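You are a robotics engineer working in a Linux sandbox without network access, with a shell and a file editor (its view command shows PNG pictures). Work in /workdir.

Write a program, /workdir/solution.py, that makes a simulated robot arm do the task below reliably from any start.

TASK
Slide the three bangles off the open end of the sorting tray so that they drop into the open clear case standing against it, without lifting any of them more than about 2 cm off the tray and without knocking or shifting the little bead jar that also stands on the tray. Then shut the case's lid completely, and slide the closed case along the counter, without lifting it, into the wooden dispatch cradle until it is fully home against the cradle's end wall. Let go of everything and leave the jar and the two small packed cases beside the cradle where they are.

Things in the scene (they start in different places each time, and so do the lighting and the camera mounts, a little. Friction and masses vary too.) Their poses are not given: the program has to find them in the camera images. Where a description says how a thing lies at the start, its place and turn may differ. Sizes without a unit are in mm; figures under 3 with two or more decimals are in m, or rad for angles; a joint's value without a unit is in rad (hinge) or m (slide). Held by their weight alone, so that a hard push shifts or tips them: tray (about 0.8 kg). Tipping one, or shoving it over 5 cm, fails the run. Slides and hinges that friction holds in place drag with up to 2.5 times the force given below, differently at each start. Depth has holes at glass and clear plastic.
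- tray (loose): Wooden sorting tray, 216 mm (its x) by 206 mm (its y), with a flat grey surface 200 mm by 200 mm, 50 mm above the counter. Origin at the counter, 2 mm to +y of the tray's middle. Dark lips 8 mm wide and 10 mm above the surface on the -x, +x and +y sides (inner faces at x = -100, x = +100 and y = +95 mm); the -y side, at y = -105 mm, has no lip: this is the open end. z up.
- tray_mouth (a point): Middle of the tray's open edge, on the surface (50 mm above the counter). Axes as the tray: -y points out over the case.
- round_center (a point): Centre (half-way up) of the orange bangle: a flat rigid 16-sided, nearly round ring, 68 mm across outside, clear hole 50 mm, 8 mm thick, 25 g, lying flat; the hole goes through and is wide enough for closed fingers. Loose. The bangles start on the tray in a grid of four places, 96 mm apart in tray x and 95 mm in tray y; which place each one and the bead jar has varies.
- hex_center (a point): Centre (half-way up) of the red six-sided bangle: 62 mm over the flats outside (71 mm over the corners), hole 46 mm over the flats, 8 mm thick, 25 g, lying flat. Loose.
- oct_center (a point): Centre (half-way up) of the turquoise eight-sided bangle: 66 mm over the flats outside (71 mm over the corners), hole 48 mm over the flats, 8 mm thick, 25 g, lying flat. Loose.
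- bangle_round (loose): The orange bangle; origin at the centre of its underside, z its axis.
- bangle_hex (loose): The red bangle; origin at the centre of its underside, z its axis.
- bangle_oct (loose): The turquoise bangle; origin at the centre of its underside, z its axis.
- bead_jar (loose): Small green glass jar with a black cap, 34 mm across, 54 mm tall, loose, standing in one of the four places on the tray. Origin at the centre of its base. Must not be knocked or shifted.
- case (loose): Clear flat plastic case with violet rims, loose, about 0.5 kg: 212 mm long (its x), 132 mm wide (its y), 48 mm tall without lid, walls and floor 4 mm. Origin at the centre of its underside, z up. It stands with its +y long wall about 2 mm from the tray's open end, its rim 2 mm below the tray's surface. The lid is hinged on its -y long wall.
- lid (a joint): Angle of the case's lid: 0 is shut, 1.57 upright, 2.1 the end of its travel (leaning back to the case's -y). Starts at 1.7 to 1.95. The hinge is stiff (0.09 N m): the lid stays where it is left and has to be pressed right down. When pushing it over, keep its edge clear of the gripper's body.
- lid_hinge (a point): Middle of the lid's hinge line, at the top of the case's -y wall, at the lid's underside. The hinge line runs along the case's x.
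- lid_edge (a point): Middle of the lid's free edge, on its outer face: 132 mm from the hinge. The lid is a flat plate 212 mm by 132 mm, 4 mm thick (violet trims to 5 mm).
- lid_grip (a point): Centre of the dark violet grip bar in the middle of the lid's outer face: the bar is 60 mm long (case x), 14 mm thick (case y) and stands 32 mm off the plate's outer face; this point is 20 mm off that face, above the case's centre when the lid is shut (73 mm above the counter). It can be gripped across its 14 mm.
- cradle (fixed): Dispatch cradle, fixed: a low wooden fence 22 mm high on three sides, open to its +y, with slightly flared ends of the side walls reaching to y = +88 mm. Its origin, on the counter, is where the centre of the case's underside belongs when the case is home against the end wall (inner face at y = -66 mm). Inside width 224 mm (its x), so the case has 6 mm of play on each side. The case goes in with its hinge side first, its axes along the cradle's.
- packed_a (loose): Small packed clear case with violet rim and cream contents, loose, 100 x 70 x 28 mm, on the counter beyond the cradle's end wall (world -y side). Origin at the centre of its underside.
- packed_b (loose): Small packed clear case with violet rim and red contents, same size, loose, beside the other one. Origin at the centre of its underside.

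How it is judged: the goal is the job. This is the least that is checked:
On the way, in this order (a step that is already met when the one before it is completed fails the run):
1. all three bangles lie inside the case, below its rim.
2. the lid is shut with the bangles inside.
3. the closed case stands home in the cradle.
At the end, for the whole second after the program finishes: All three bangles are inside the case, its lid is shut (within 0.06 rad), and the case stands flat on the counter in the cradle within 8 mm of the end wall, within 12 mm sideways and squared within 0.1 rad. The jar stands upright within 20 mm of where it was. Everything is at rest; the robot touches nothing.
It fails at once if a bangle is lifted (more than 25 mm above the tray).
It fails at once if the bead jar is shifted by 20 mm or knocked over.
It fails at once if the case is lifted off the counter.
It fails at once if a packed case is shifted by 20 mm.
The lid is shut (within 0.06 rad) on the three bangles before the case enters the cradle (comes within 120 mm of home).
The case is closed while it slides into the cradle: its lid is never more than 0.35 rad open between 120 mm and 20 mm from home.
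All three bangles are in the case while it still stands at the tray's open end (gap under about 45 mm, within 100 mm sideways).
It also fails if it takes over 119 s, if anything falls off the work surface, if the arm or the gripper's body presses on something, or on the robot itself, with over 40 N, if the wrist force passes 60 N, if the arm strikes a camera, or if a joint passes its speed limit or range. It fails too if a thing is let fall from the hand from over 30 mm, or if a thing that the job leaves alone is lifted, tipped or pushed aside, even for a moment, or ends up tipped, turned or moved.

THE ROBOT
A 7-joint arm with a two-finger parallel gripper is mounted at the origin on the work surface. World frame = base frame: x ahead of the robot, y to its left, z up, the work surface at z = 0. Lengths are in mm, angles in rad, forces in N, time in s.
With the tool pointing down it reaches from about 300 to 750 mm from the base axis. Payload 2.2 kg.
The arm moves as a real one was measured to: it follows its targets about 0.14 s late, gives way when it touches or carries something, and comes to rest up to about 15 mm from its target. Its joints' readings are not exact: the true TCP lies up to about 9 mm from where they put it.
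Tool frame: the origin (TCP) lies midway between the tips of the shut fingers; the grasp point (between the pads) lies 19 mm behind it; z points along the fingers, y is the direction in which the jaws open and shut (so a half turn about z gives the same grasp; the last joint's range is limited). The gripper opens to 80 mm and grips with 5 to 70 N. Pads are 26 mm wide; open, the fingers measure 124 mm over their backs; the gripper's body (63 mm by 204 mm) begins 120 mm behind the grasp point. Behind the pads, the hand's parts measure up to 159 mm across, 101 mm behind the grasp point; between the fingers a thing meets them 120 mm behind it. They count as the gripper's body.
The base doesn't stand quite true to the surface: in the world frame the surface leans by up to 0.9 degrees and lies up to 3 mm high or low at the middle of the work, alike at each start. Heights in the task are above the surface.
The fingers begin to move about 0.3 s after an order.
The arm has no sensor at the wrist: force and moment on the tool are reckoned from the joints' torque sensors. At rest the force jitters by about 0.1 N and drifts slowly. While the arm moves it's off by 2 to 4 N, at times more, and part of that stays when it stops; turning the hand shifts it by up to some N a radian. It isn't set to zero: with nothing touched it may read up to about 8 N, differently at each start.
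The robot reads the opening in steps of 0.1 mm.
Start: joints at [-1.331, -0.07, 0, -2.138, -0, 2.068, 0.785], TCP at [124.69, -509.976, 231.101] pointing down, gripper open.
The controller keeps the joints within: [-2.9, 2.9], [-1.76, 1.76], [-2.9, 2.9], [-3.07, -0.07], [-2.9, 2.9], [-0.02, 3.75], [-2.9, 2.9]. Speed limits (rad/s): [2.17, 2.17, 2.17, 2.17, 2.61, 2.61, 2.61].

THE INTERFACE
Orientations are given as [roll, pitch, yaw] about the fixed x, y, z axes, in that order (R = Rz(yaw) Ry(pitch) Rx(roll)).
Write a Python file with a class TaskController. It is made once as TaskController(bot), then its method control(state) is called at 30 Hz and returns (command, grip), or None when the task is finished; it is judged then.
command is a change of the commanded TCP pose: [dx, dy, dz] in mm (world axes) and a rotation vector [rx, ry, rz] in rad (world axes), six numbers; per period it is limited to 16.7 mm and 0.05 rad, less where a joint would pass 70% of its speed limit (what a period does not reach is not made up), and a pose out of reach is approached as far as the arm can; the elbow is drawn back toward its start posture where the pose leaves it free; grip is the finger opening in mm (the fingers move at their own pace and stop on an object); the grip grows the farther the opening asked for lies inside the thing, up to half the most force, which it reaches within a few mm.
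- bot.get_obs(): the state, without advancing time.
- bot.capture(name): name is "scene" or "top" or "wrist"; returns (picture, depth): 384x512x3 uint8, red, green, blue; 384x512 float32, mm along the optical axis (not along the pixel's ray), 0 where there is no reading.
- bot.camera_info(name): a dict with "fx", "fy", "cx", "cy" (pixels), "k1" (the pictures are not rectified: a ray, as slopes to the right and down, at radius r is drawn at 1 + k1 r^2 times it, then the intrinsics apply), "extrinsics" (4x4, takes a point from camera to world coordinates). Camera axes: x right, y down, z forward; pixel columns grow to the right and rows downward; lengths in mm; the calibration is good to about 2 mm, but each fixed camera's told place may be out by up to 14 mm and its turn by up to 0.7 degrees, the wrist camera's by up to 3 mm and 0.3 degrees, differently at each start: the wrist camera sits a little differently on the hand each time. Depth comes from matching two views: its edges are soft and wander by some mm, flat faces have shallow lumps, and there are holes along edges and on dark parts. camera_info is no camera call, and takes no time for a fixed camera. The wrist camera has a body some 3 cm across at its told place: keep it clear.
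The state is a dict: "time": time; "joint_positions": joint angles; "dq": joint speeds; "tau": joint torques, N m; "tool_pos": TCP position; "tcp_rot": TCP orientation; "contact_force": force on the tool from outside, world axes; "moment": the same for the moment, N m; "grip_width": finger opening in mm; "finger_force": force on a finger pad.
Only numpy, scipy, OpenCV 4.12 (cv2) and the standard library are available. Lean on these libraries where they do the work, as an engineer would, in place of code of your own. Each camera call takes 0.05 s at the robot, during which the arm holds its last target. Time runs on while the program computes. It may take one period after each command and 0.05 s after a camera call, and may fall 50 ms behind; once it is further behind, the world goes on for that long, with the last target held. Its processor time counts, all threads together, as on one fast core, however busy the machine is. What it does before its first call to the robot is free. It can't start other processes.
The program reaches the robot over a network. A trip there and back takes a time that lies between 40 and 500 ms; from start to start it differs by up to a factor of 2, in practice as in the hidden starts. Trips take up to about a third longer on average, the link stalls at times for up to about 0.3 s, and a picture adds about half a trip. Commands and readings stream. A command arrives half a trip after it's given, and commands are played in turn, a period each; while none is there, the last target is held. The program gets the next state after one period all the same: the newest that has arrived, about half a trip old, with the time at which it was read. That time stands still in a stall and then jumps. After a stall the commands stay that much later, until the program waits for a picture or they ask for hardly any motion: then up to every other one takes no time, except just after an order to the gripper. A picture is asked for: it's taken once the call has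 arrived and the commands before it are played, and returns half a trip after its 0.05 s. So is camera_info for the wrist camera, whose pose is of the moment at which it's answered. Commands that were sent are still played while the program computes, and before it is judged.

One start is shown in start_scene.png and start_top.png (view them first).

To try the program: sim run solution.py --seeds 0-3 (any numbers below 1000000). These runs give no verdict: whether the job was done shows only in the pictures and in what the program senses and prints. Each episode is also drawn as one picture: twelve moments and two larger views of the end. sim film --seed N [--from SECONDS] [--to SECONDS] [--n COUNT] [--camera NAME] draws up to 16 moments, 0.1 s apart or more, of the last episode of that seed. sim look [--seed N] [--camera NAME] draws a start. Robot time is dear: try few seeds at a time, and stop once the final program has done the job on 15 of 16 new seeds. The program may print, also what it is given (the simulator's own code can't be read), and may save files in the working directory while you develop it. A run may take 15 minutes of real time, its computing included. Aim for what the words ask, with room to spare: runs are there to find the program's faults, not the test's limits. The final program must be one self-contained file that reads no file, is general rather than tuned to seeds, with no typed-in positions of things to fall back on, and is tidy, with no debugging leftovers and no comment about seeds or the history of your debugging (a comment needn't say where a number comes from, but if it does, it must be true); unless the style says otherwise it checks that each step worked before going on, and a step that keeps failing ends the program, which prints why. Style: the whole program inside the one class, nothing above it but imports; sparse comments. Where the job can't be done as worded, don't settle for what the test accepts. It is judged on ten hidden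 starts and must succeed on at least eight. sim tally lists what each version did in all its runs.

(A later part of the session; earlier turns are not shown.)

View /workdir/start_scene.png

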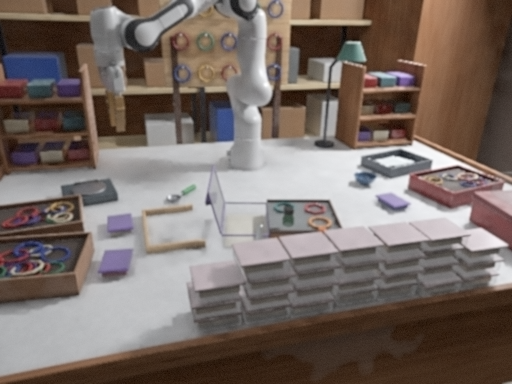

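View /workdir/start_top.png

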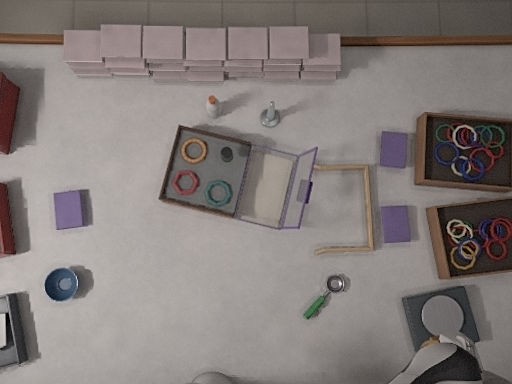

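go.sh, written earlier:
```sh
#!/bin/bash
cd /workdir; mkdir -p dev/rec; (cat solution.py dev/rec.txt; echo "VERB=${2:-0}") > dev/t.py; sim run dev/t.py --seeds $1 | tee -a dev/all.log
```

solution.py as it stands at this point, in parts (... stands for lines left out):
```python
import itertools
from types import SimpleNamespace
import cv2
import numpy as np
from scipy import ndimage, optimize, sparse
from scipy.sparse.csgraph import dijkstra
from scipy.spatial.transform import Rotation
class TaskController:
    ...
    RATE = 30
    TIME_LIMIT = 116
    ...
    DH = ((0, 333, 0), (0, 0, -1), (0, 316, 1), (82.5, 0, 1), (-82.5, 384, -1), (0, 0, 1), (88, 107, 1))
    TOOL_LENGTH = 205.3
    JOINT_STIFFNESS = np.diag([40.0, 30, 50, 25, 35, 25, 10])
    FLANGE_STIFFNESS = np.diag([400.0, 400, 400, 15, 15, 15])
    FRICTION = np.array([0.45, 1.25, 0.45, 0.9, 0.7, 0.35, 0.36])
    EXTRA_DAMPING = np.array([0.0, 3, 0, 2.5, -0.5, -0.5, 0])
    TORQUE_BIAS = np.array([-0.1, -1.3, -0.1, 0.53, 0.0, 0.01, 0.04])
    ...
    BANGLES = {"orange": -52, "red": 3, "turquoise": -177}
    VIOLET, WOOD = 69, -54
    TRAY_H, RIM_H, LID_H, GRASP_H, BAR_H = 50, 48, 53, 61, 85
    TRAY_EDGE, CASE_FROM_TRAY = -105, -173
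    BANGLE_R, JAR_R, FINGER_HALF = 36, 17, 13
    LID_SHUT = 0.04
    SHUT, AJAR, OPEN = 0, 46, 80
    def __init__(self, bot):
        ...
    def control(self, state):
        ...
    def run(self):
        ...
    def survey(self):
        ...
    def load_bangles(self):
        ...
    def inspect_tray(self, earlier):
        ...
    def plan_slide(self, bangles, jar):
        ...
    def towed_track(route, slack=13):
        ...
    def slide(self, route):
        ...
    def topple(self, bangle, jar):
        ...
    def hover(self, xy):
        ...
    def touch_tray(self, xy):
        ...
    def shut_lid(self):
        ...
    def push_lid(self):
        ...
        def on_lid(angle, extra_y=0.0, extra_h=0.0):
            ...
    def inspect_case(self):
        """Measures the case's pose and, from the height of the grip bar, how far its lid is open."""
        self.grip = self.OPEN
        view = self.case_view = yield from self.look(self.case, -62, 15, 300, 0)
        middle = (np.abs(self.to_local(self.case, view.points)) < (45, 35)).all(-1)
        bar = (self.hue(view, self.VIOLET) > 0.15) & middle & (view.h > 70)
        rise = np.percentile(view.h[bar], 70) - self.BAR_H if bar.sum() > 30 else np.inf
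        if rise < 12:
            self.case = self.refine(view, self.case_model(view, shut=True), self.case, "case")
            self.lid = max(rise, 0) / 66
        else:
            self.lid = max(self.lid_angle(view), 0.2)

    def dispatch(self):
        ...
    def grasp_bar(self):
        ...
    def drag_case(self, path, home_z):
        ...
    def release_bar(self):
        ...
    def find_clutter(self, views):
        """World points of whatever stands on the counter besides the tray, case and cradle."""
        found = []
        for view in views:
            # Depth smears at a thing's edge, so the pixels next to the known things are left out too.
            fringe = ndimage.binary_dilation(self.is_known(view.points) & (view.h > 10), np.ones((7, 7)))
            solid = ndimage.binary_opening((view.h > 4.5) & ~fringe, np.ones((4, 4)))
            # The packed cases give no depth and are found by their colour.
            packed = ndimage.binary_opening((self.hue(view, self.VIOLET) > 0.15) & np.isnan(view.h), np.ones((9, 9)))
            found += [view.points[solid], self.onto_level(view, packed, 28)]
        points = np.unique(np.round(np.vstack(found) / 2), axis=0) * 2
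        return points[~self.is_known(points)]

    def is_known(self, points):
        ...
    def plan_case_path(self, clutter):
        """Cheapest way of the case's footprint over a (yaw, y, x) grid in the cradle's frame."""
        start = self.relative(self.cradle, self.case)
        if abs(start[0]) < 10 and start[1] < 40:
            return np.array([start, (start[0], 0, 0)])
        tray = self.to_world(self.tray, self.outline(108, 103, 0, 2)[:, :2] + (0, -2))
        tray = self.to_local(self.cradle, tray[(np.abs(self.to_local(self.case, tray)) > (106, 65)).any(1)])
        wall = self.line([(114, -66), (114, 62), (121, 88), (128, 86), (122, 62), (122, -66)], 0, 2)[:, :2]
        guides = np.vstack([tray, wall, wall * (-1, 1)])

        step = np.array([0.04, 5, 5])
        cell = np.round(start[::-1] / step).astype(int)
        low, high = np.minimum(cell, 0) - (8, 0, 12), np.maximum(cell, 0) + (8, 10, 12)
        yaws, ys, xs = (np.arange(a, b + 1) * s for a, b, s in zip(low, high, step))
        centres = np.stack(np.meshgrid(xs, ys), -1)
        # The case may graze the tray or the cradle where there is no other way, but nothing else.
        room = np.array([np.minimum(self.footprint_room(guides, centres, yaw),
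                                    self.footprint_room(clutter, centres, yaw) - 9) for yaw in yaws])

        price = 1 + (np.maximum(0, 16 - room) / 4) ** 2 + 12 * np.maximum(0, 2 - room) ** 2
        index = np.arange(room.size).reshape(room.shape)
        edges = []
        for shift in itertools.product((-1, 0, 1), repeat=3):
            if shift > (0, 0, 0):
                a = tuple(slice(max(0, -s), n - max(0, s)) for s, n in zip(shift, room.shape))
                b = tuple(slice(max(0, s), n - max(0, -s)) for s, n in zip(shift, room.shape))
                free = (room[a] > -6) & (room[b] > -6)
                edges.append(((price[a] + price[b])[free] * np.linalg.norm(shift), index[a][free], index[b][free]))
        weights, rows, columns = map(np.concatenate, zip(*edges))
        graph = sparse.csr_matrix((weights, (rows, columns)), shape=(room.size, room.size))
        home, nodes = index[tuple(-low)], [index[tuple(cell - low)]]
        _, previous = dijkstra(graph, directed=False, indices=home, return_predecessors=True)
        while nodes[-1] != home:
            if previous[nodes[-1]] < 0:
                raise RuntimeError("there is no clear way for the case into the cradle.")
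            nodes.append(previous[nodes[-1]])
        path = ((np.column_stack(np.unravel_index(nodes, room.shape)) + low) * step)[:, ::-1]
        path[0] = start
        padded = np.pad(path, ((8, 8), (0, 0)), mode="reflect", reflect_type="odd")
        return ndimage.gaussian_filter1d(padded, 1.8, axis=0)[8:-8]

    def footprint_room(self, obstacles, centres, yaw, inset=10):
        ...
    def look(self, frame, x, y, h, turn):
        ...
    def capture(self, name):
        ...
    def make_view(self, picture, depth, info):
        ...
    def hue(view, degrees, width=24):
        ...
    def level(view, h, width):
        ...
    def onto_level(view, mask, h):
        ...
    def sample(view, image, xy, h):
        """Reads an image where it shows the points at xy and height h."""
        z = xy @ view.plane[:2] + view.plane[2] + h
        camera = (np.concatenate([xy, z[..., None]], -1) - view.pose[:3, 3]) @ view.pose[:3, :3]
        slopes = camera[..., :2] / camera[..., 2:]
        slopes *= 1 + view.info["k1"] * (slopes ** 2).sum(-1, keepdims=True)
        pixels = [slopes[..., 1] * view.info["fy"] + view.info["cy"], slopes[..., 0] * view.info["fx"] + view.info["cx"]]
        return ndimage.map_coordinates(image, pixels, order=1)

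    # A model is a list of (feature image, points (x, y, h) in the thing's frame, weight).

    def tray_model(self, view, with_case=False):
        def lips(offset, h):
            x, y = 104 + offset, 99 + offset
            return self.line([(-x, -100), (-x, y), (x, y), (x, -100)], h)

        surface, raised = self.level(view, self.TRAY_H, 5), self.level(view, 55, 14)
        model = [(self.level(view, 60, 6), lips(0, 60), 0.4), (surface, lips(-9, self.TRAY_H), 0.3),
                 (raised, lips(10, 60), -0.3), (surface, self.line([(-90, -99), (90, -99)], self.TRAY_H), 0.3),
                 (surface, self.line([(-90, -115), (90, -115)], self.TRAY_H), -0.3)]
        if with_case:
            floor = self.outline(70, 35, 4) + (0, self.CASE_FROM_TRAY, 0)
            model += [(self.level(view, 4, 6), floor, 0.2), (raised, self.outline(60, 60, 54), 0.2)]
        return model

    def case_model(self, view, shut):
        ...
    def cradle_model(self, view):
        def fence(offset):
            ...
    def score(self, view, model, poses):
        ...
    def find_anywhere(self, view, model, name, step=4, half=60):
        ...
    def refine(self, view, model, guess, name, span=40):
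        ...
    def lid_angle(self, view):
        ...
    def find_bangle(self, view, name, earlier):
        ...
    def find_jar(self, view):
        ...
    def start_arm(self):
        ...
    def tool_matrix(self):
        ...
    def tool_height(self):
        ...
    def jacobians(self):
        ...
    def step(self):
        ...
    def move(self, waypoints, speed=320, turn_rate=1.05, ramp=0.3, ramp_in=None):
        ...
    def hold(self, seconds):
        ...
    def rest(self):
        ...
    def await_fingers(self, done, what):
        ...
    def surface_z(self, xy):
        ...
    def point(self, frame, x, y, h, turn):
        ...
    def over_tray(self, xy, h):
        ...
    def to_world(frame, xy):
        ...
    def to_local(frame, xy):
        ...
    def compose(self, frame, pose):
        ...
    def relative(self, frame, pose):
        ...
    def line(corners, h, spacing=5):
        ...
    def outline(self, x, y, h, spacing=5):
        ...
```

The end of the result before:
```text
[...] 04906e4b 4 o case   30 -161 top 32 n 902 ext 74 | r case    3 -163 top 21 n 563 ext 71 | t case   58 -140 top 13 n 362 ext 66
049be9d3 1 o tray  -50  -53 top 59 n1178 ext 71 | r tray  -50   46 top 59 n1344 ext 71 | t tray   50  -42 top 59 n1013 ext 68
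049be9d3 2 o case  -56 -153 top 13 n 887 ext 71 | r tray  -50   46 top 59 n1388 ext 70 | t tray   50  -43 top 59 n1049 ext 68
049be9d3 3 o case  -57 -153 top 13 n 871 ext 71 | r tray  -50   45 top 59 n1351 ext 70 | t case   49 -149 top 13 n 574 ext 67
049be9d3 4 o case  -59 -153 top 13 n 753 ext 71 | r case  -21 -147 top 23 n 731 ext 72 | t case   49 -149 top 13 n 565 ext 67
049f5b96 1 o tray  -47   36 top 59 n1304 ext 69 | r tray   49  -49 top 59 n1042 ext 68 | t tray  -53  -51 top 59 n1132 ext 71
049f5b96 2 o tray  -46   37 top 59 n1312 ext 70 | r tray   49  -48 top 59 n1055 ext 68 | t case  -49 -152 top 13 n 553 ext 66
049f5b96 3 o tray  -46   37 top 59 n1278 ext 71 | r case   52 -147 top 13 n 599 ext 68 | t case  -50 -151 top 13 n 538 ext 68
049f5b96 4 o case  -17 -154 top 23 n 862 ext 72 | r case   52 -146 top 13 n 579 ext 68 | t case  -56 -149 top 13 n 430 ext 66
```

```bash
cd /workdir && python3 - <<'E'
s=open('solution.py').read()
s=s.replace("bar = (self.hue(view, self.VIOLET) > 0.15) & middle & (view.h > 70)","bar = middle & (view.h > 70)")
s=s.replace("(self.hue(view, self.VIOLET) > 0.15) & np.isnan","(self.hue(view, self.VIOLET) > 0.1) & np.isnan")
s=s.replace('''        pixels = [slopes[..., 1] * view.info["fy"] + view.info["cy"], slopes[..., 0] * view.info["fx"] + view.info["cx"]]
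        return ndimage.map_coordinates(image, pixels, order=1)''','''        pixels = slopes * (view.info["fx"], view.info["fy"]) + (view.info["cx"], view.info["cy"])
        return ndimage.map_coordinates(image, [pixels[..., 1], pixels[..., 0]], order=1)''')
s=s.replace("def tray_model(self, view, with_case=False):\n",'def tray_model(self, view, with_case=False):\n')
open('solution.py','w').write(s)
E
dev/go.sh 106,107 | grep -v route; sed -n 1,215p solution.py; awk 'length>120' solution.py
```

```text
seed 106: ran (60.74 s, 3.62 s of it while the program computed)
  peaks (forces smoothed over 0.04 s; joint_speed as a share of its limit): {'wrist_N': 10.65, 'joint_speed': 0.42}
  printed:
    0.5 tray [459.13  87.09] 0.328 d [1.13 1.09] score 0.98
    0.5 cradle [ 537.83 -340.74] -0.022 d [-0.17  1.26] score 0.62
    7.4 o:tray[50. 41.] h59 r:tray[ 46. -58.] h59 t:tray[-43. -57.] h60 jar [-43.5  38.8] lid 1.86 case [  -0.07 -171.51    0.  ]
    10.7 touch 51.2 err [ 0.8 -0.8  5.2]
    14.5   drag h 52.7..53.9 exit 53.9 x at exit 52
    14.5 o:tray[49. 41.] h60 r:case[  54. -149.] h13 t:tray[-43. -58.] h60 jar [-43.9  38.5] lid 1.88 case [  -0.14 -172.05    0.  ]
    17.8 touch 50.9 err [ 0.8 -1.4  4.9]
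    21.8   drag h 52.7..54.2 exit 54.2 x at exit -46
    21.8 o:tray[49. 40.] h60 r:case[  54. -149.] h13 t:case[ -41. -137.] h13 jar [-43.8  38.1] lid 1.91 case [  -0.6  -171.95   -0.  ]
    25.1 touch 52.2 err [ 1.1 -1.2  6.2]
    29.3   drag h 52.6..54.2 exit 54.3 x at exit 20
    29.3 o:case[  12. -151.] h21 r:case[  56. -148.] h13 t:case[ -50. -129.] h13 jar [-43.4  38.3] lid 1.86 case [  -0.41 -172.93    0.  ]
    39.8 closed: lid 0.003 in cradle [-27.03 267.74   0.34] at tray [   0.48 -169.32   -0.01]
    54.3 dragged Fxy max 4.2 Fz -2.2..1.3 end [ 0.74 -0.96]
    58.4 closed: lid 0.004 in cradle [ 1.08 -1.29  0.  ] at tray [ -70.36 -432.02   -0.37]
    Done: the shut case is home in the cradle.
    rec 0474dd15
seed 107: ran (66.89 s, 4.07 s of it while the program computed)
  peaks (forces smoothed over 0.04 s; joint_speed as a share of its limit): {'wrist_N': 12.48, 'joint_speed': 0.4}
  printed:
    0.7 tray [439.96 212.93] 0.457 d [ 1.96 -1.07] score 0.94
    0.7 cradle [ 440.68 -253.78] -0.087 d [-1.32  0.22] score 0.57
    8.0 o:tray[-53.  33.] h59 r:tray[-42. -61.] h59 t:tray[47. 40.] h59 jar [ 44.5 -52.3] lid 1.95 case [   1.74 -173.17    0.01]
    11.5 touch 52.3 err [ 1.4 -1.4  6.3]
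    15.5   drag h 53.6..54.7 exit 54.9 x at exit -46
    15.5 o:tray[-53.  34.] h59 r:case[ -42. -152.] h13 t:tray[47. 40.] h60 jar [ 44.3 -51.5] lid 1.95 case [   1.15 -172.55    0.  ]
    18.9 touch 52.8 err [ 2.  -1.7  6.8]
    23.8   drag h 54.1..56.0 exit 55.7 x at exit -14
    23.8 o:case[ -10. -153.] h23 r:case[ -47. -152.] h13 t:tray[47. 40.] h60 jar [ 43.4 -51.7] lid 1.96 case [  -1.15 -172.08   -0.01]
    27.3 touch 53.3 err [ 1.7 -1.5  7.3]
    32.9   drag h 53.9..55.6 exit 55.8 x at exit -48
    32.9 o:case[   1. -154.] h21 r:case[ -44. -152.] h13 t:case[ -59. -152.] h34 jar [ 43.6 -51.4] lid 1.96 case [   0.12 -172.43   -0.  ]
    43.8 closed: lid 0.002 in cradle [ 54.56 327.09   0.56] at tray [   0.12 -172.43   -0.  ]
    60.3 dragged Fxy max 5.0 Fz -3.5..2.0 end [0.15 0.32]
    64.5 closed: lid 0.003 in cradle [1.04 0.1  0.  ] at tray [-218.66 -413.27   -0.58]
    Done: the shut case is home in the cradle.
    rec 03d84601
seed 106 drawn, picture: /workdir/pics/film_25_106.png
seed 107 drawn, picture: /workdir/pics/film_25_107.png
2 run
import itertools
from types import SimpleNamespace

import cv2
import numpy as np
from scipy import ndimage, optimize, sparse
from scipy.sparse.csgraph import dijkstra
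from scipy.spatial.transform import Rotation


class TaskController:
    """Slides the bangles into the case, shuts its lid and slides it into the cradle.

    Lengths in mm. A planar pose is (x, y, yaw); h is a height above the counter.
    """

    RATE = 30
    TIME_LIMIT = 116

    # Arm: modified DH rows (a, d, sin alpha), and a stiffness and friction model matched to its motion.
    DH = ((0, 333, 0), (0, 0, -1), (0, 316, 1), (82.5, 0, 1), (-82.5, 384, -1), (0, 0, 1), (88, 107, 1))
    TOOL_LENGTH = 205.3
    JOINT_STIFFNESS = np.diag([40.0, 30, 50, 25, 35, 25, 10])
    FLANGE_STIFFNESS = np.diag([400.0, 400, 400, 15, 15, 15])
    FRICTION = np.array([0.45, 1.25, 0.45, 0.9, 0.7, 0.35, 0.36])
    EXTRA_DAMPING = np.array([0.0, 3, 0, 2.5, -0.5, -0.5, 0])
    TORQUE_BIAS = np.array([-0.1, -1.3, -0.1, 0.53, 0.0, 0.01, 0.04])

    # Hues in degrees, in the plane of (log R/G, log B/G).
    BANGLES = {"orange": -52, "red": 3, "turquoise": -177}
    VIOLET, WOOD = 69, -54

    TRAY_H, RIM_H, LID_H, GRASP_H, BAR_H = 50, 48, 53, 61, 85
    TRAY_EDGE, CASE_FROM_TRAY = -105, -173
    BANGLE_R, JAR_R, FINGER_HALF = 36, 17, 13
    LID_SHUT = 0.04
    SHUT, AJAR, OPEN = 0, 46, 80

    def __init__(self, bot):
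        self.bot = bot
        self.grip = self.OPEN
        self.felt = 0.0  # how much higher the tray feels than it looks
        self.state = None
        self.steps = self.run()

    def control(self, state):
        self.state = state
        if state["time"] > self.TIME_LIMIT:
            print("Stopped: out of time.")
            return None
        command = next(self.steps, None)
        return None if command is None else (command, self.grip)

    def run(self):
        self.start_arm()
        try:
            self.survey()
            yield from self.load_bangles()
            yield from self.shut_lid()
            yield from self.dispatch()
            print("Done: the shut case is home in the cradle.")
        except RuntimeError as error:
            print("Stopped:", error)
        yield from self.rest()

    # ---- the job ----

    def survey(self):
        view = self.capture("top")
        self.plane = view.plane
        self.tray = self.find_anywhere(view, self.tray_model(view, with_case=True), "tray")
        self.cradle = self.find_anywhere(view, self.cradle_model(view), "cradle")
        self.case = self.compose(self.tray, (0, self.CASE_FROM_TRAY, 0))

    def load_bangles(self):
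        yield from self.move([self.goal + [0, 0, 60, 0]])
        tries = dict.fromkeys(self.BANGLES, 0)
        bangles = {}
        while True:
            bangles, jar = yield from self.inspect_tray(bangles)
            left = {name: b for name, b in bangles.items() if b.place != "case"}
            if not left:
                return
            caught = [name for name, b in left.items() if b.place == "rim"]
            if caught:
                name = max(caught, key=lambda name: left[name].top)
                action = self.topple(left[name], jar)
            else:
                name, route = self.plan_slide(bangles, jar)
                action = self.slide(route)
            tries[name] += 1
            if tries[name] > 5:
                raise RuntimeError(f"the {name} bangle will not go into the case.")
            yield from action

    def inspect_tray(self, earlier):
        self.grip = self.OPEN
        view = yield from self.look(self.tray, 25, -104, 295, np.pi / 2)
        self.tray = self.refine(view, self.tray_model(view), self.tray, "tray")
        self.case = self.compose(self.tray, (0, self.CASE_FROM_TRAY, 0))
        self.case = self.refine(view, self.case_model(view, shut=False), self.case, "case", span=8)
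        self.lid = self.lid_angle(view)
        bangles = {name: self.find_bangle(view, name, earlier.get(name)) for name in self.BANGLES}
        return bangles, self.find_jar(view)

    def plan_slide(self, bangles, jar):
        """Picks the bangle and finger route (tray frame) that pass the others widely and land apart."""
        landed = [b.centre[0] for b in bangles.values() if b.place == "case"]
        on_tray = {name: b.centre for name, b in bangles.items() if b.place == "tray"}
        middle = self.to_local(self.tray, self.case[:2])
        options = []
        for name, start in on_tray.items():
            others = [(jar, self.JAR_R, 24)] + [(c, self.BANGLE_R, 12) for n, c in on_tray.items() if n != name]
            turns = [start] + [np.array([x, start[1] - dy]) for x in (-50, -35, 35, 50) for dy in (0, 25)]
            for turn, exit_x in itertools.product(turns, np.arange(-54, 55, 9) + middle[0]):
                end = np.array([exit_x, middle[1] - 22])
                short_run = turn is not start and turn[1] < -30
                if short_run or abs(end[0] - turn[0]) > 0.3 * (turn[1] - end[1]):
                    continue
                route = np.array([start, turn, end])
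                track = self.towed_track(route)
                track = track[track[:, 1] > self.TRAY_EDGE - 15]
                gaps = [(np.linalg.norm(track - c, axis=1).min() - r - self.BANGLE_R, want) for c, r, want in others]
                if min(gap for gap, _ in gaps) < 6:
                    continue
                spread = min([abs(exit_x - x) for x in landed] + [70])
                cost = sum(6 * max(0, want - gap) for gap, want in gaps) - spread - 0.3 * abs(exit_x - middle[0])
                cost += 0.3 * np.linalg.norm(np.diff(route, axis=0), axis=1).sum() + start[1]
                options.append((cost, name, route))
        if not options:
            raise RuntimeError("no bangle has a clear way past the jar.")
        return min(options, key=lambda option: option[0])[1:]

    @staticmethod
    def towed_track(route, slack=13):
        """Where a bangle's centre goes while a finger in its hole follows the route."""
        track = [route[0]]
        for a, b in zip(route, route[1:]):
            for finger in np.linspace(a, b, 16):
                pull = finger - track[-1]
                track.append(track[-1] + pull * (1 - slack / max(slack, np.hypot(*pull))))
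        return np.array(track)

    def slide(self, route):
        if (yield from self.touch_tray(route[0])):
            start, turn, end = (self.over_tray(xy, self.TRAY_H + self.felt) for xy in route)
            yield from self.move([start], 40)
            yield from self.move([turn], 90)
            # A brisk exit makes it less likely that the bangle is left leaning on the rim.
            yield from self.move([end], 270, ramp=0.2, ramp_in=0.45)
            yield from self.hold(0.2)
        yield from self.move([self.goal + [0, 0, 75, 0]])

    def topple(self, bangle, jar):
        """Lays down a leaning bangle: from behind if it stands above the tray, else by pressing on its top."""
        x, y = np.median(bangle.points[bangle.points[:, 2] > bangle.top - 6, :2], axis=0)
        case_y = self.to_local(self.tray, self.case[:2])[1]
        x, h = np.clip(x, -85, 85), self.TRAY_H + 1
        if bangle.top > self.TRAY_H + 4:
            y = np.clip(y + self.FINGER_HALF + 16, case_y, self.TRAY_EDGE + 25)
        else:
            y, h = np.clip(y, case_y - 30, case_y + 45), bangle.top - 9
        if np.linalg.norm((x, y) - jar) < self.JAR_R + self.FINGER_HALF + 8:
            raise RuntimeError("a bangle leans on the rim too near the jar to be pushed in.")
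        yield from self.hover((x, y))
        yield from self.move([self.over_tray((x, y), h + self.felt)], 70)
        yield from self.move([self.over_tray((x, case_y - 15), h + self.felt)], 80)
        yield from self.move([self.goal + [0, 0, 80, 0]])

    def hover(self, xy):
        self.grip = self.SHUT
        yield from self.move([self.over_tray(xy, 150), self.over_tray(xy, 80)])
        yield from self.hold(0.2)
        yield from self.await_fingers(lambda width: width < 3, "shut")

    def touch_tray(self, xy):
        """Sets the shut fingers down lightly to feel the tray's height; false if they met something else."""
        yield from self.hover(xy)
        yield from self.move([self.over_tray(xy, self.TRAY_H - 4)], 45)
        yield from self.rest()
        felt = self.tool_height() - self.TRAY_H
        if felt < 6.5:
            self.felt = felt
        return felt < 6.5

    def shut_lid(self):
        for _ in range(3):
            yield from self.push_lid()
            yield from self.inspect_case()
            if self.lid <= self.LID_SHUT:
                return
        raise RuntimeError("the lid will not shut.")

    def push_lid(self):
        """Leads a corner of the shut fingers round the hinge, on the lid's outer face, and presses it down."""
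        def on_lid(angle, extra_y=0.0, extra_h=0.0):
            reach = np.interp(angle, (0.9, np.pi / 2), (110, 119))
            y = -66 + reach * np.cos(angle) - 5 * np.sin(angle) - self.FINGER_HALF
            h = self.RIM_H + reach * np.sin(angle) + 5 * np.cos(angle)
            return self.point(self.case, 0, y + extra_y, h + extra_h, np.pi / 2)

        self.grip = self.SHUT
        first = self.lid + 0.22
        behind = on_lid(first, extra_y=-8 if self.lid > 1 else 0)
        if self.lid > np.pi / 2:
            edge_y, edge_h = -66 + 132 * np.cos(self.lid), self.RIM_H + 132 * np.sin(self.lid)
            behind = self.point(self.case, 0, edge_y - self.FINGER_HALF - 22, edge_h - 18, np.pi / 2)
            first = np.pi / 2
        above = np.r_[behind[:2], self.surface_z(behind) + 225, behind[3]]
        yield from self.move([above])
        yield from self.await_fingers(lambda width: width < 3, "shut")
        yield from self.move([behind], 150)
        yield from self.hold(0.2)
        arc = [on_lid(angle) for angle in np.linspace(first, 0, 20)]
        yield from self.move(arc + [on_lid(0, extra_h=-11)], 75, ramp=0.9, ramp_in=0.3)
```

```bash
cd /workdir && sim run solution.py --seeds 200-207 | tee dev/final.log
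```

```text
seed 200: ran (60.88 s, 3.79 s of it while the program computed)
  peaks (forces smoothed over 0.04 s; joint_speed as a share of its limit): {'wrist_N': 10.68, 'joint_speed': 0.45}
  printed:
    Done: the shut case is home in the cradle.
seed 201: ran (57.83 s, 3.67 s of it while the program computed)
  peaks (forces smoothed over 0.04 s; joint_speed as a share of its limit): {'wrist_N': 10.37, 'joint_speed': 0.48}
  printed:
    Done: the shut case is home in the cradle.
seed 202: ran (63.32 s, 4.03 s of it while the program computed)
  peaks (forces smoothed over 0.04 s; joint_speed as a share of its limit): {'wrist_N': 9.89, 'joint_speed': 0.39}
  printed:
    Done: the shut case is home in the cradle.
seed 203: ran (61.17 s, 3.67 s of it while the program computed)
  peaks (forces smoothed over 0.04 s; joint_speed as a share of its limit): {'wrist_N': 10.92, 'joint_speed': 0.46}
  printed:
    Done: the shut case is home in the cradle.
seed 204: ran (46.26 s, 3.6 s of it while the program computed)
  peaks (forces smoothed over 0.04 s; joint_speed as a share of its limit): {'wrist_N': 10.59, 'joint_speed': 0.44}
  printed:
    Stopped: there is no clear way for the case into the cradle.
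seed 205: ran (57.88 s, 3.57 s of it while the program computed)
  peaks (forces smoothed over 0.04 s; joint_speed as a share of its limit): {'wrist_N': 10.5, 'joint_speed': 0.47}
  printed:
    Done: the shut case is home in the cradle.
seed 206: ran (42.64 s, 3.45 s of it while the program computed)
  peaks (forces smoothed over 0.04 s; joint_speed as a share of its limit): {'wrist_N': 12.62, 'joint_speed': 0.47}
  printed:
    Stopped: something that must be left alone lies in the cradle.
seed 207: ran (63.67 s, 3.66 s of it while the program computed)
  peaks (forces smoothed over 0.04 s; joint_speed as a share of its limit): {'wrist_N': 9.89, 'joint_speed': 0.39}
  printed:
    Done: the shut case is home in the cradle.
seed 200 drawn, picture: /workdir/pics/film_33_200.png
seed 201 drawn, picture: /workdir/pics/film_33_201.png
seed 202 drawn, picture: /workdir/pics/film_33_202.png
seed 203 drawn, picture: /workdir/pics/film_33_203.png
seed 204 drawn, picture: /workdir/pics/film_33_204.png
seed 205 drawn, picture: /workdir/pics/film_33_205.png
seed 206 drawn, picture: /workdir/pics/film_33_206.png
seed 207 drawn, picture: /workdir/pics/film_33_207.png
8 run
```

```bash
cd /workdir && cat > dev/ends.py <<'E'
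import sys,cv2,glob,numpy as np
ims=[]
for s in sys.argv[1:]:
    f=max(glob.glob(f'pics/film_*_{s}.png'),key=lambda f:int(f.split('_')[1]));i=cv2.imread(f)[675:];i=cv2.resize(i,None,fx=.8,fy=.8,interpolation=cv2.INTER_AREA);cv2.putText(i,s,(5,40),0,.9,(0,255,255),2);ims.append(i)
while len(ims)%2: ims.append(ims[0]*0)
cv2.imwrite('m.png',np.vstack([np.hstack(ims[k:k+2]) for k in range(0,len(ims),2)]))
E
python3 dev/ends.py 200 201 202 203 204 205 206 207
```

View /workdir/m.png

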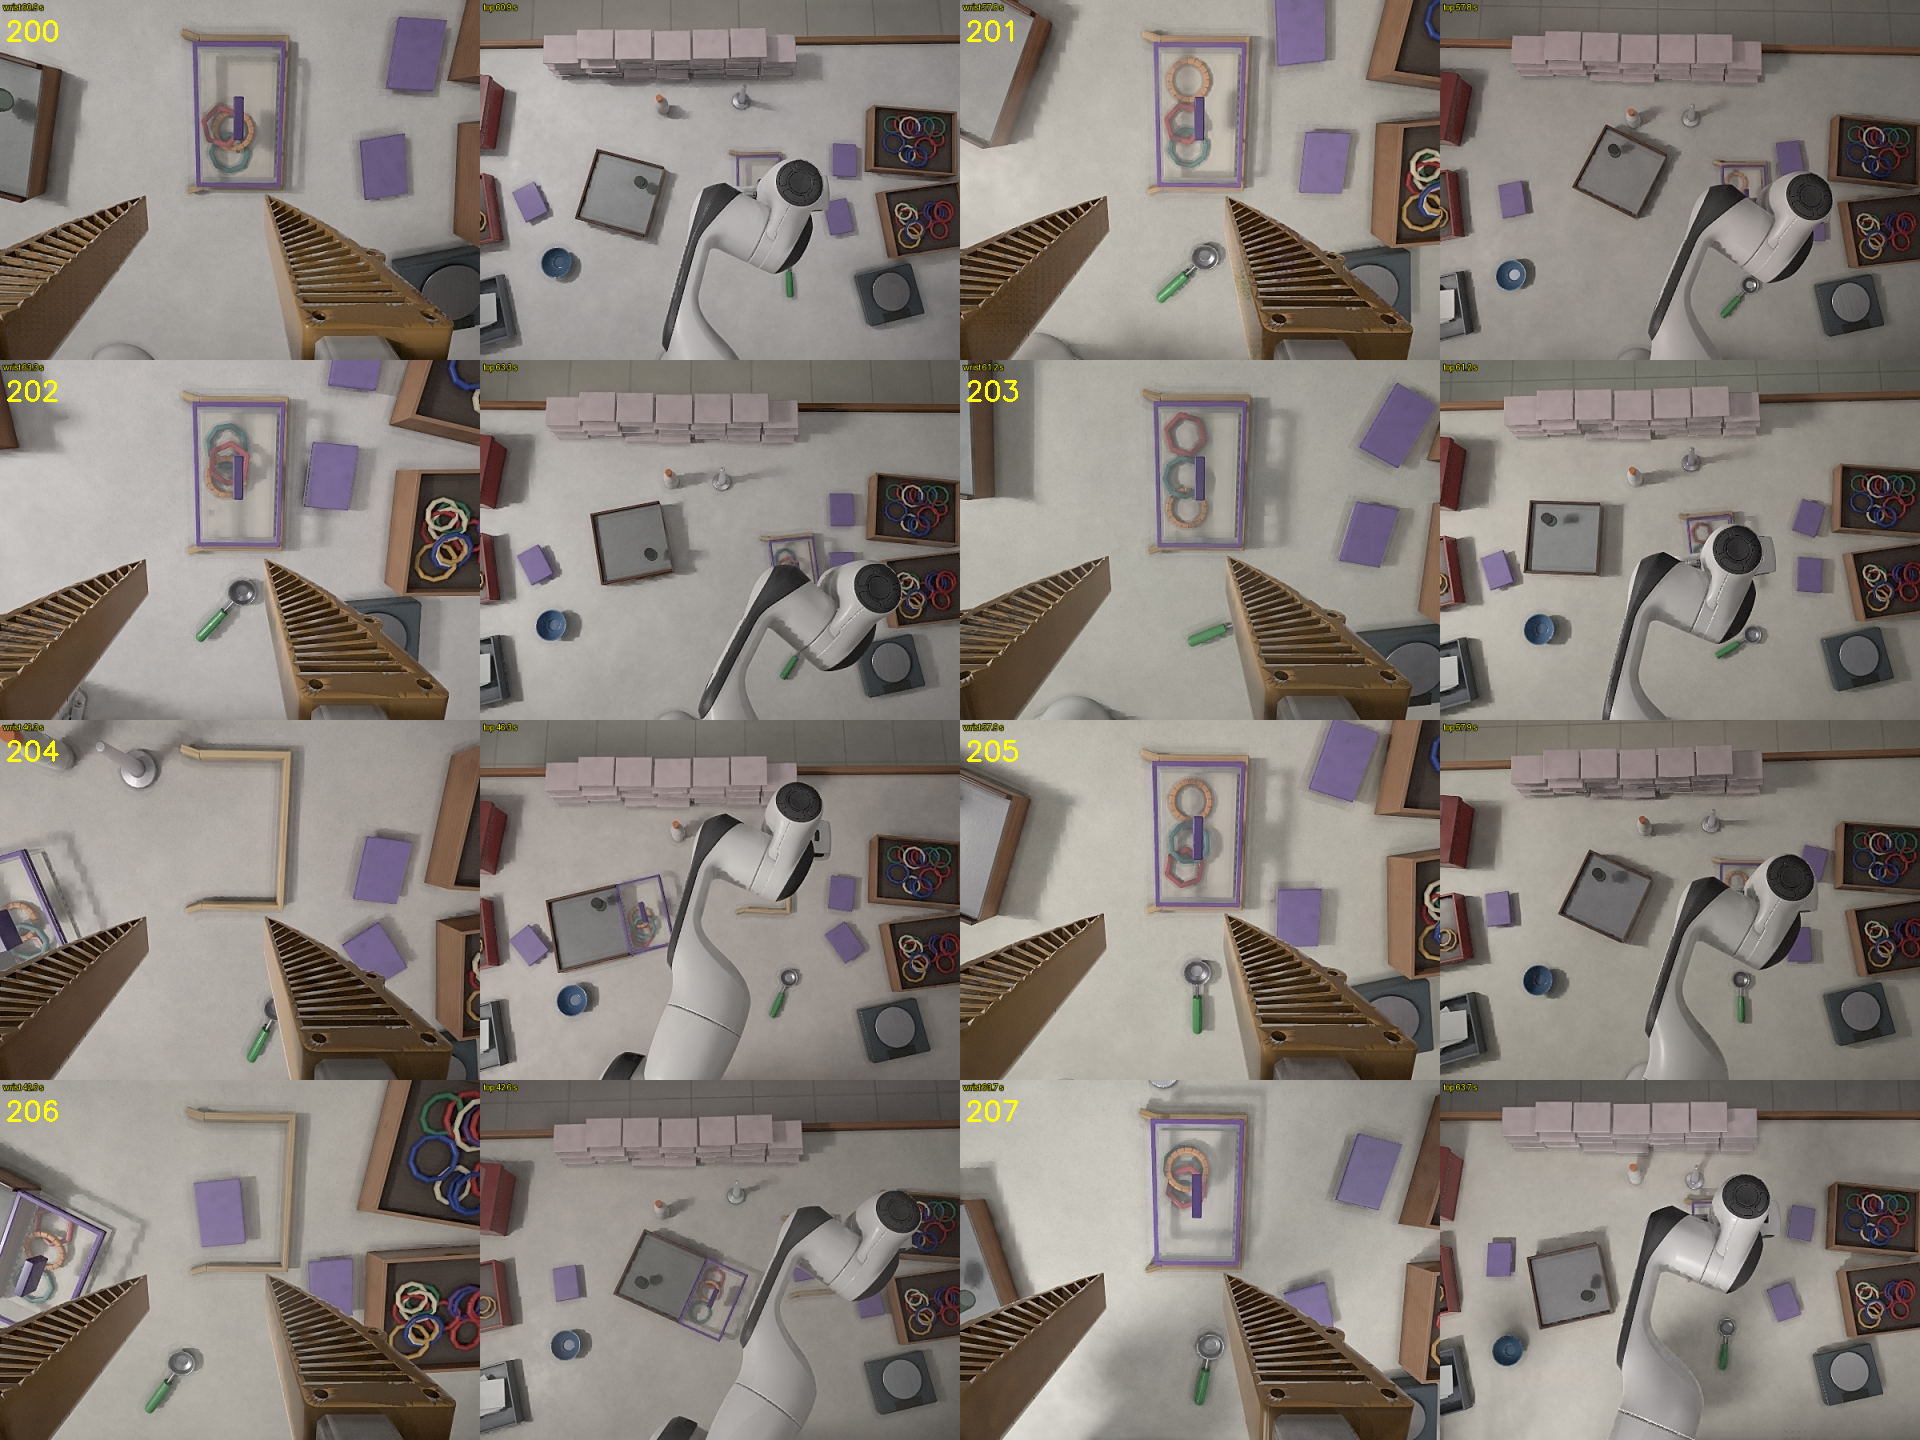

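```bash
cd /workdir && sim run solution.py --seeds 208-215 | tee -a dev/final.log | grep -v drawn; python3 dev/ends.py $(seq 208 215)
cat > dev/w.py <<'E'
import numpy as np
src=open('solution.py').read().replace("- (8, 0, 12), np.maximum(cell, 0) + (8, 10, 12)","- (42, 0, 24), np.maximum(cell, 0) + (42, 10, 30)").replace("centres, yaw) - 9","centres, yaw) - 6")
exec(src);c=TaskController(None)
c.cradle=np.zeros(3);c.case=np.array([-150,390,.3]);c.tray=c.compose(c.case,(0,173,0));a=np.linspace(0,6.3,90)
for cx,cy in((80,150),(90,155),(100,150),(115,150),(125,150)):
    try: p=c.plan_case_path(np.c_[cx+26*np.cos(a),cy+26*np.sin(a)]);print(cx,cy,'ok',p[:,2].min(),p[:,2].max())
    except RuntimeError as e: print(cx,cy,e)
E
python3 dev/w.py
```

View /workdir/m.png

```text
seed 208: ran (67.78 s, 4.0 s of it while the program computed)
  peaks (forces smoothed over 0.04 s; joint_speed as a share of its limit): {'wrist_N': 10.54, 'joint_speed': 0.39}
  printed:
    Done: the shut case is home in the cradle.
seed 209: ran (65.21 s, 3.91 s of it while the program computed)
  peaks (forces smoothed over 0.04 s; joint_speed as a share of its limit): {'wrist_N': 9.33, 'joint_speed': 0.45}
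  printed:
    Done: the shut case is home in the cradle.
seed 210: ran (59.39 s, 3.71 s of it while the program computed)
  peaks (forces smoothed over 0.04 s; joint_speed as a share of its limit): {'wrist_N': 8.99, 'joint_speed': 0.44}
  printed:
    Done: the shut case is home in the cradle.
seed 211: ran (61.01 s, 3.74 s of it while the program computed)
  peaks (forces smoothed over 0.04 s; joint_speed as a share of its limit): {'wrist_N': 9.38, 'joint_speed': 0.4}
  printed:
    Done: the shut case is home in the cradle.
seed 212: ran (67.13 s, 3.88 s of it while the program computed)
  peaks (forces smoothed over 0.04 s; joint_speed as a share of its limit): {'wrist_N': 9.62, 'joint_speed': 0.43}
  printed:
    Done: the shut case is home in the cradle.
seed 213: ran (63.38 s, 3.77 s of it while the program computed)
  peaks (forces smoothed over 0.04 s; joint_speed as a share of its limit): {'wrist_N': 8.69, 'joint_speed': 0.4}
  printed:
    Done: the shut case is home in the cradle.
seed 214: ran (64.32 s, 3.85 s of it while the program computed)
  peaks (forces smoothed over 0.04 s; joint_speed as a share of its limit): {'wrist_N': 10.76, 'joint_speed': 0.4}
  printed:
    Done: the shut case is home in the cradle.
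seed 215: ran (66.17 s, 3.91 s of it while the program computed)
  peaks (forces smoothed over 0.04 s; joint_speed as a share of its limit): {'wrist_N': 9.89, 'joint_speed': 0.49}
  printed:
    Done: the shut case is home in the cradle.
8 run
80 150 ok -0.9200000000000004 0.3099929503569519
90 155 ok -0.7999565064980145 0.3099929503569519
100 150 ok -0.7597304730954484 0.3099929503569519
115 150 ok -0.7187150121124617 0.3099929503569519
125 150 ok 0.0 0.3099929503569519
```

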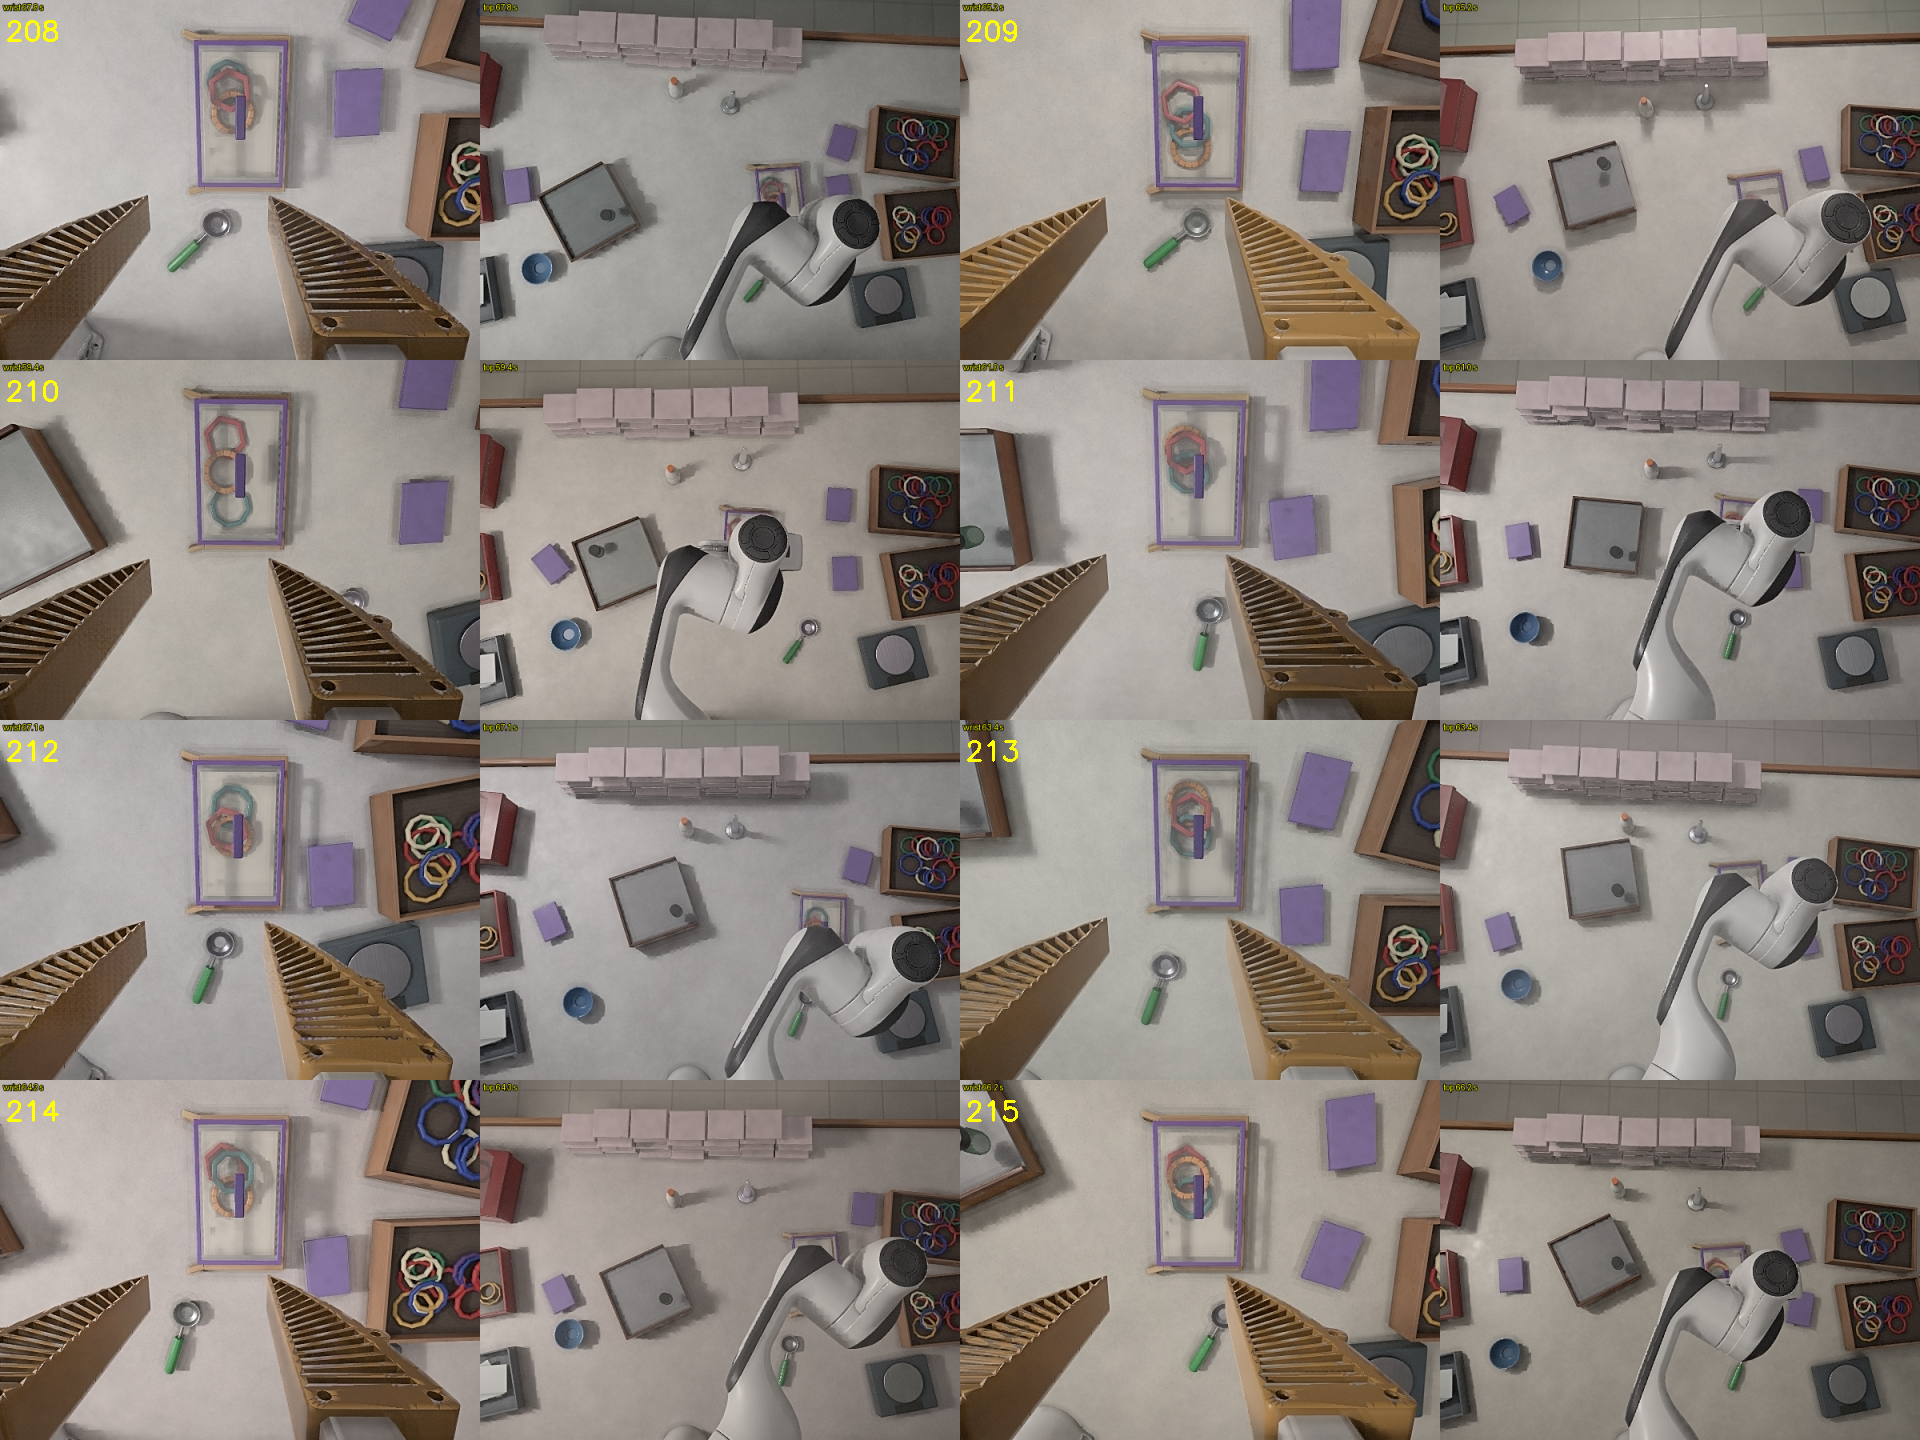

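```bash
cd /workdir && cat > dev/w.py <<'E'
import numpy as np,time
src=open('solution.py').read().replace("- (8, 0, 12), np.maximum(cell, 0) + (8, 10, 12)","- (42, 0, 24), np.maximum(cell, 0) + (42, 10, 30)")
src=src.replace("self.line([(114, -66), (114, 62)","self.line([(0, -69), (114, -69), (114, 62)").replace("        path = ((np.col","        print('min room',room.ravel()[nodes].min())\n        path = ((np.col")
exec(src);c=TaskController(None)
c.cradle=np.zeros(3);c.case=np.array([-150,390,.3]);c.tray=c.compose(c.case,(0,173,0));a=np.linspace(0,6.3,90)
for cx,cy in((80,150),(90,155),(100,150),(115,150),(125,150),(90,180),(90,210),(110,190)):
    t=time.process_time()
    try:
        p=c.plan_case_path(np.c_[cx+26*np.cos(a),cy+26*np.sin(a)]);print(cx,cy,'ok',p[:,2].min(),p[:,2].max(),time.process_time()-t)
        if cx==90 and cy==155: print(p[::5].round(2))
    except RuntimeError as e: print(cx,cy,e)
E
python3 dev/w.py; dev/go.sh 204 | tail -6
```

```text
min room -5.761607
80 150 ok -1.0000000000000002 0.3099929503569519 2.131535879
min room -3.8886595
90 155 ok -0.8399518966003762 0.3099929503569519 2.0214301879999996
[[-1.5000e+02  3.9000e+02  3.0000e-01]
 [-1.4345e+02  3.6500e+02  2.7000e-01]
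 [-1.2000e+02  3.4000e+02  8.0000e-02]
 [-9.8500e+01  3.1500e+02 -1.2000e-01]
 [-9.5010e+01  2.9000e+02 -3.2000e-01]
 [-9.5000e+01  2.6500e+02 -5.2000e-01]
 [-9.5000e+01  2.4000e+02 -7.1000e-01]
 [-9.5000e+01  2.1500e+02 -7.6000e-01]
 [-9.4450e+01  1.9000e+02 -7.6000e-01]
 [-7.9840e+01  1.6500e+02 -8.3000e-01]
 [-5.5030e+01  1.4000e+02 -8.4000e-01]
 [-3.3060e+01  1.1513e+02 -8.1000e-01]
 [-1.2070e+01  9.7070e+01 -6.4000e-01]
 [ 2.5300e+00  8.4970e+01 -4.4000e-01]
 [ 4.8700e+00  6.9880e+01 -2.4000e-01]
 [ 1.0000e+00  4.9880e+01 -5.0000e-02]
 [ 0.0000e+00  2.5000e+01 -0.0000e+00]
 [ 0.0000e+00  0.0000e+00  0.0000e+00]]
min room -3.8886595
100 150 ok -0.7996915894911009 0.3099929503569519 2.02143897
min room -2.3273978
115 150 ok -0.7195044396928825 0.3099929503569519 2.075187991
min room -0.3368988
125 150 ok 0.0 0.3099929503569519 2.0907821050000006
min room -0.3368988
90 180 ok -0.7199222327913049 0.3099929503569519 1.9115533379999992
min room -0.3368988
90 210 ok -0.4800000000000001 0.3099929503569519 2.108278435000001
min room -0.3368988
110 190 ok -0.5953841211651528 0.3099929503569519 1.9582130830000022
    31.0 o:case[   4. -149.] h21 r:case[ -64. -143.] h13 t:case[ -34. -156.] h30 jar [ 53.1 -51.4] lid 1.81 case [  -0.63 -171.57   -0.02]
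    41.2 closed: lid 0.000 in cradle [-150.96  362.92    0.27] at tray [   0.78 -166.25   -0.01]
    Stopped: there is no clear way for the case into the cradle.
    rec 0449c005
seed 204 drawn, picture: /workdir/pics/film_42_204.png
1 run
```

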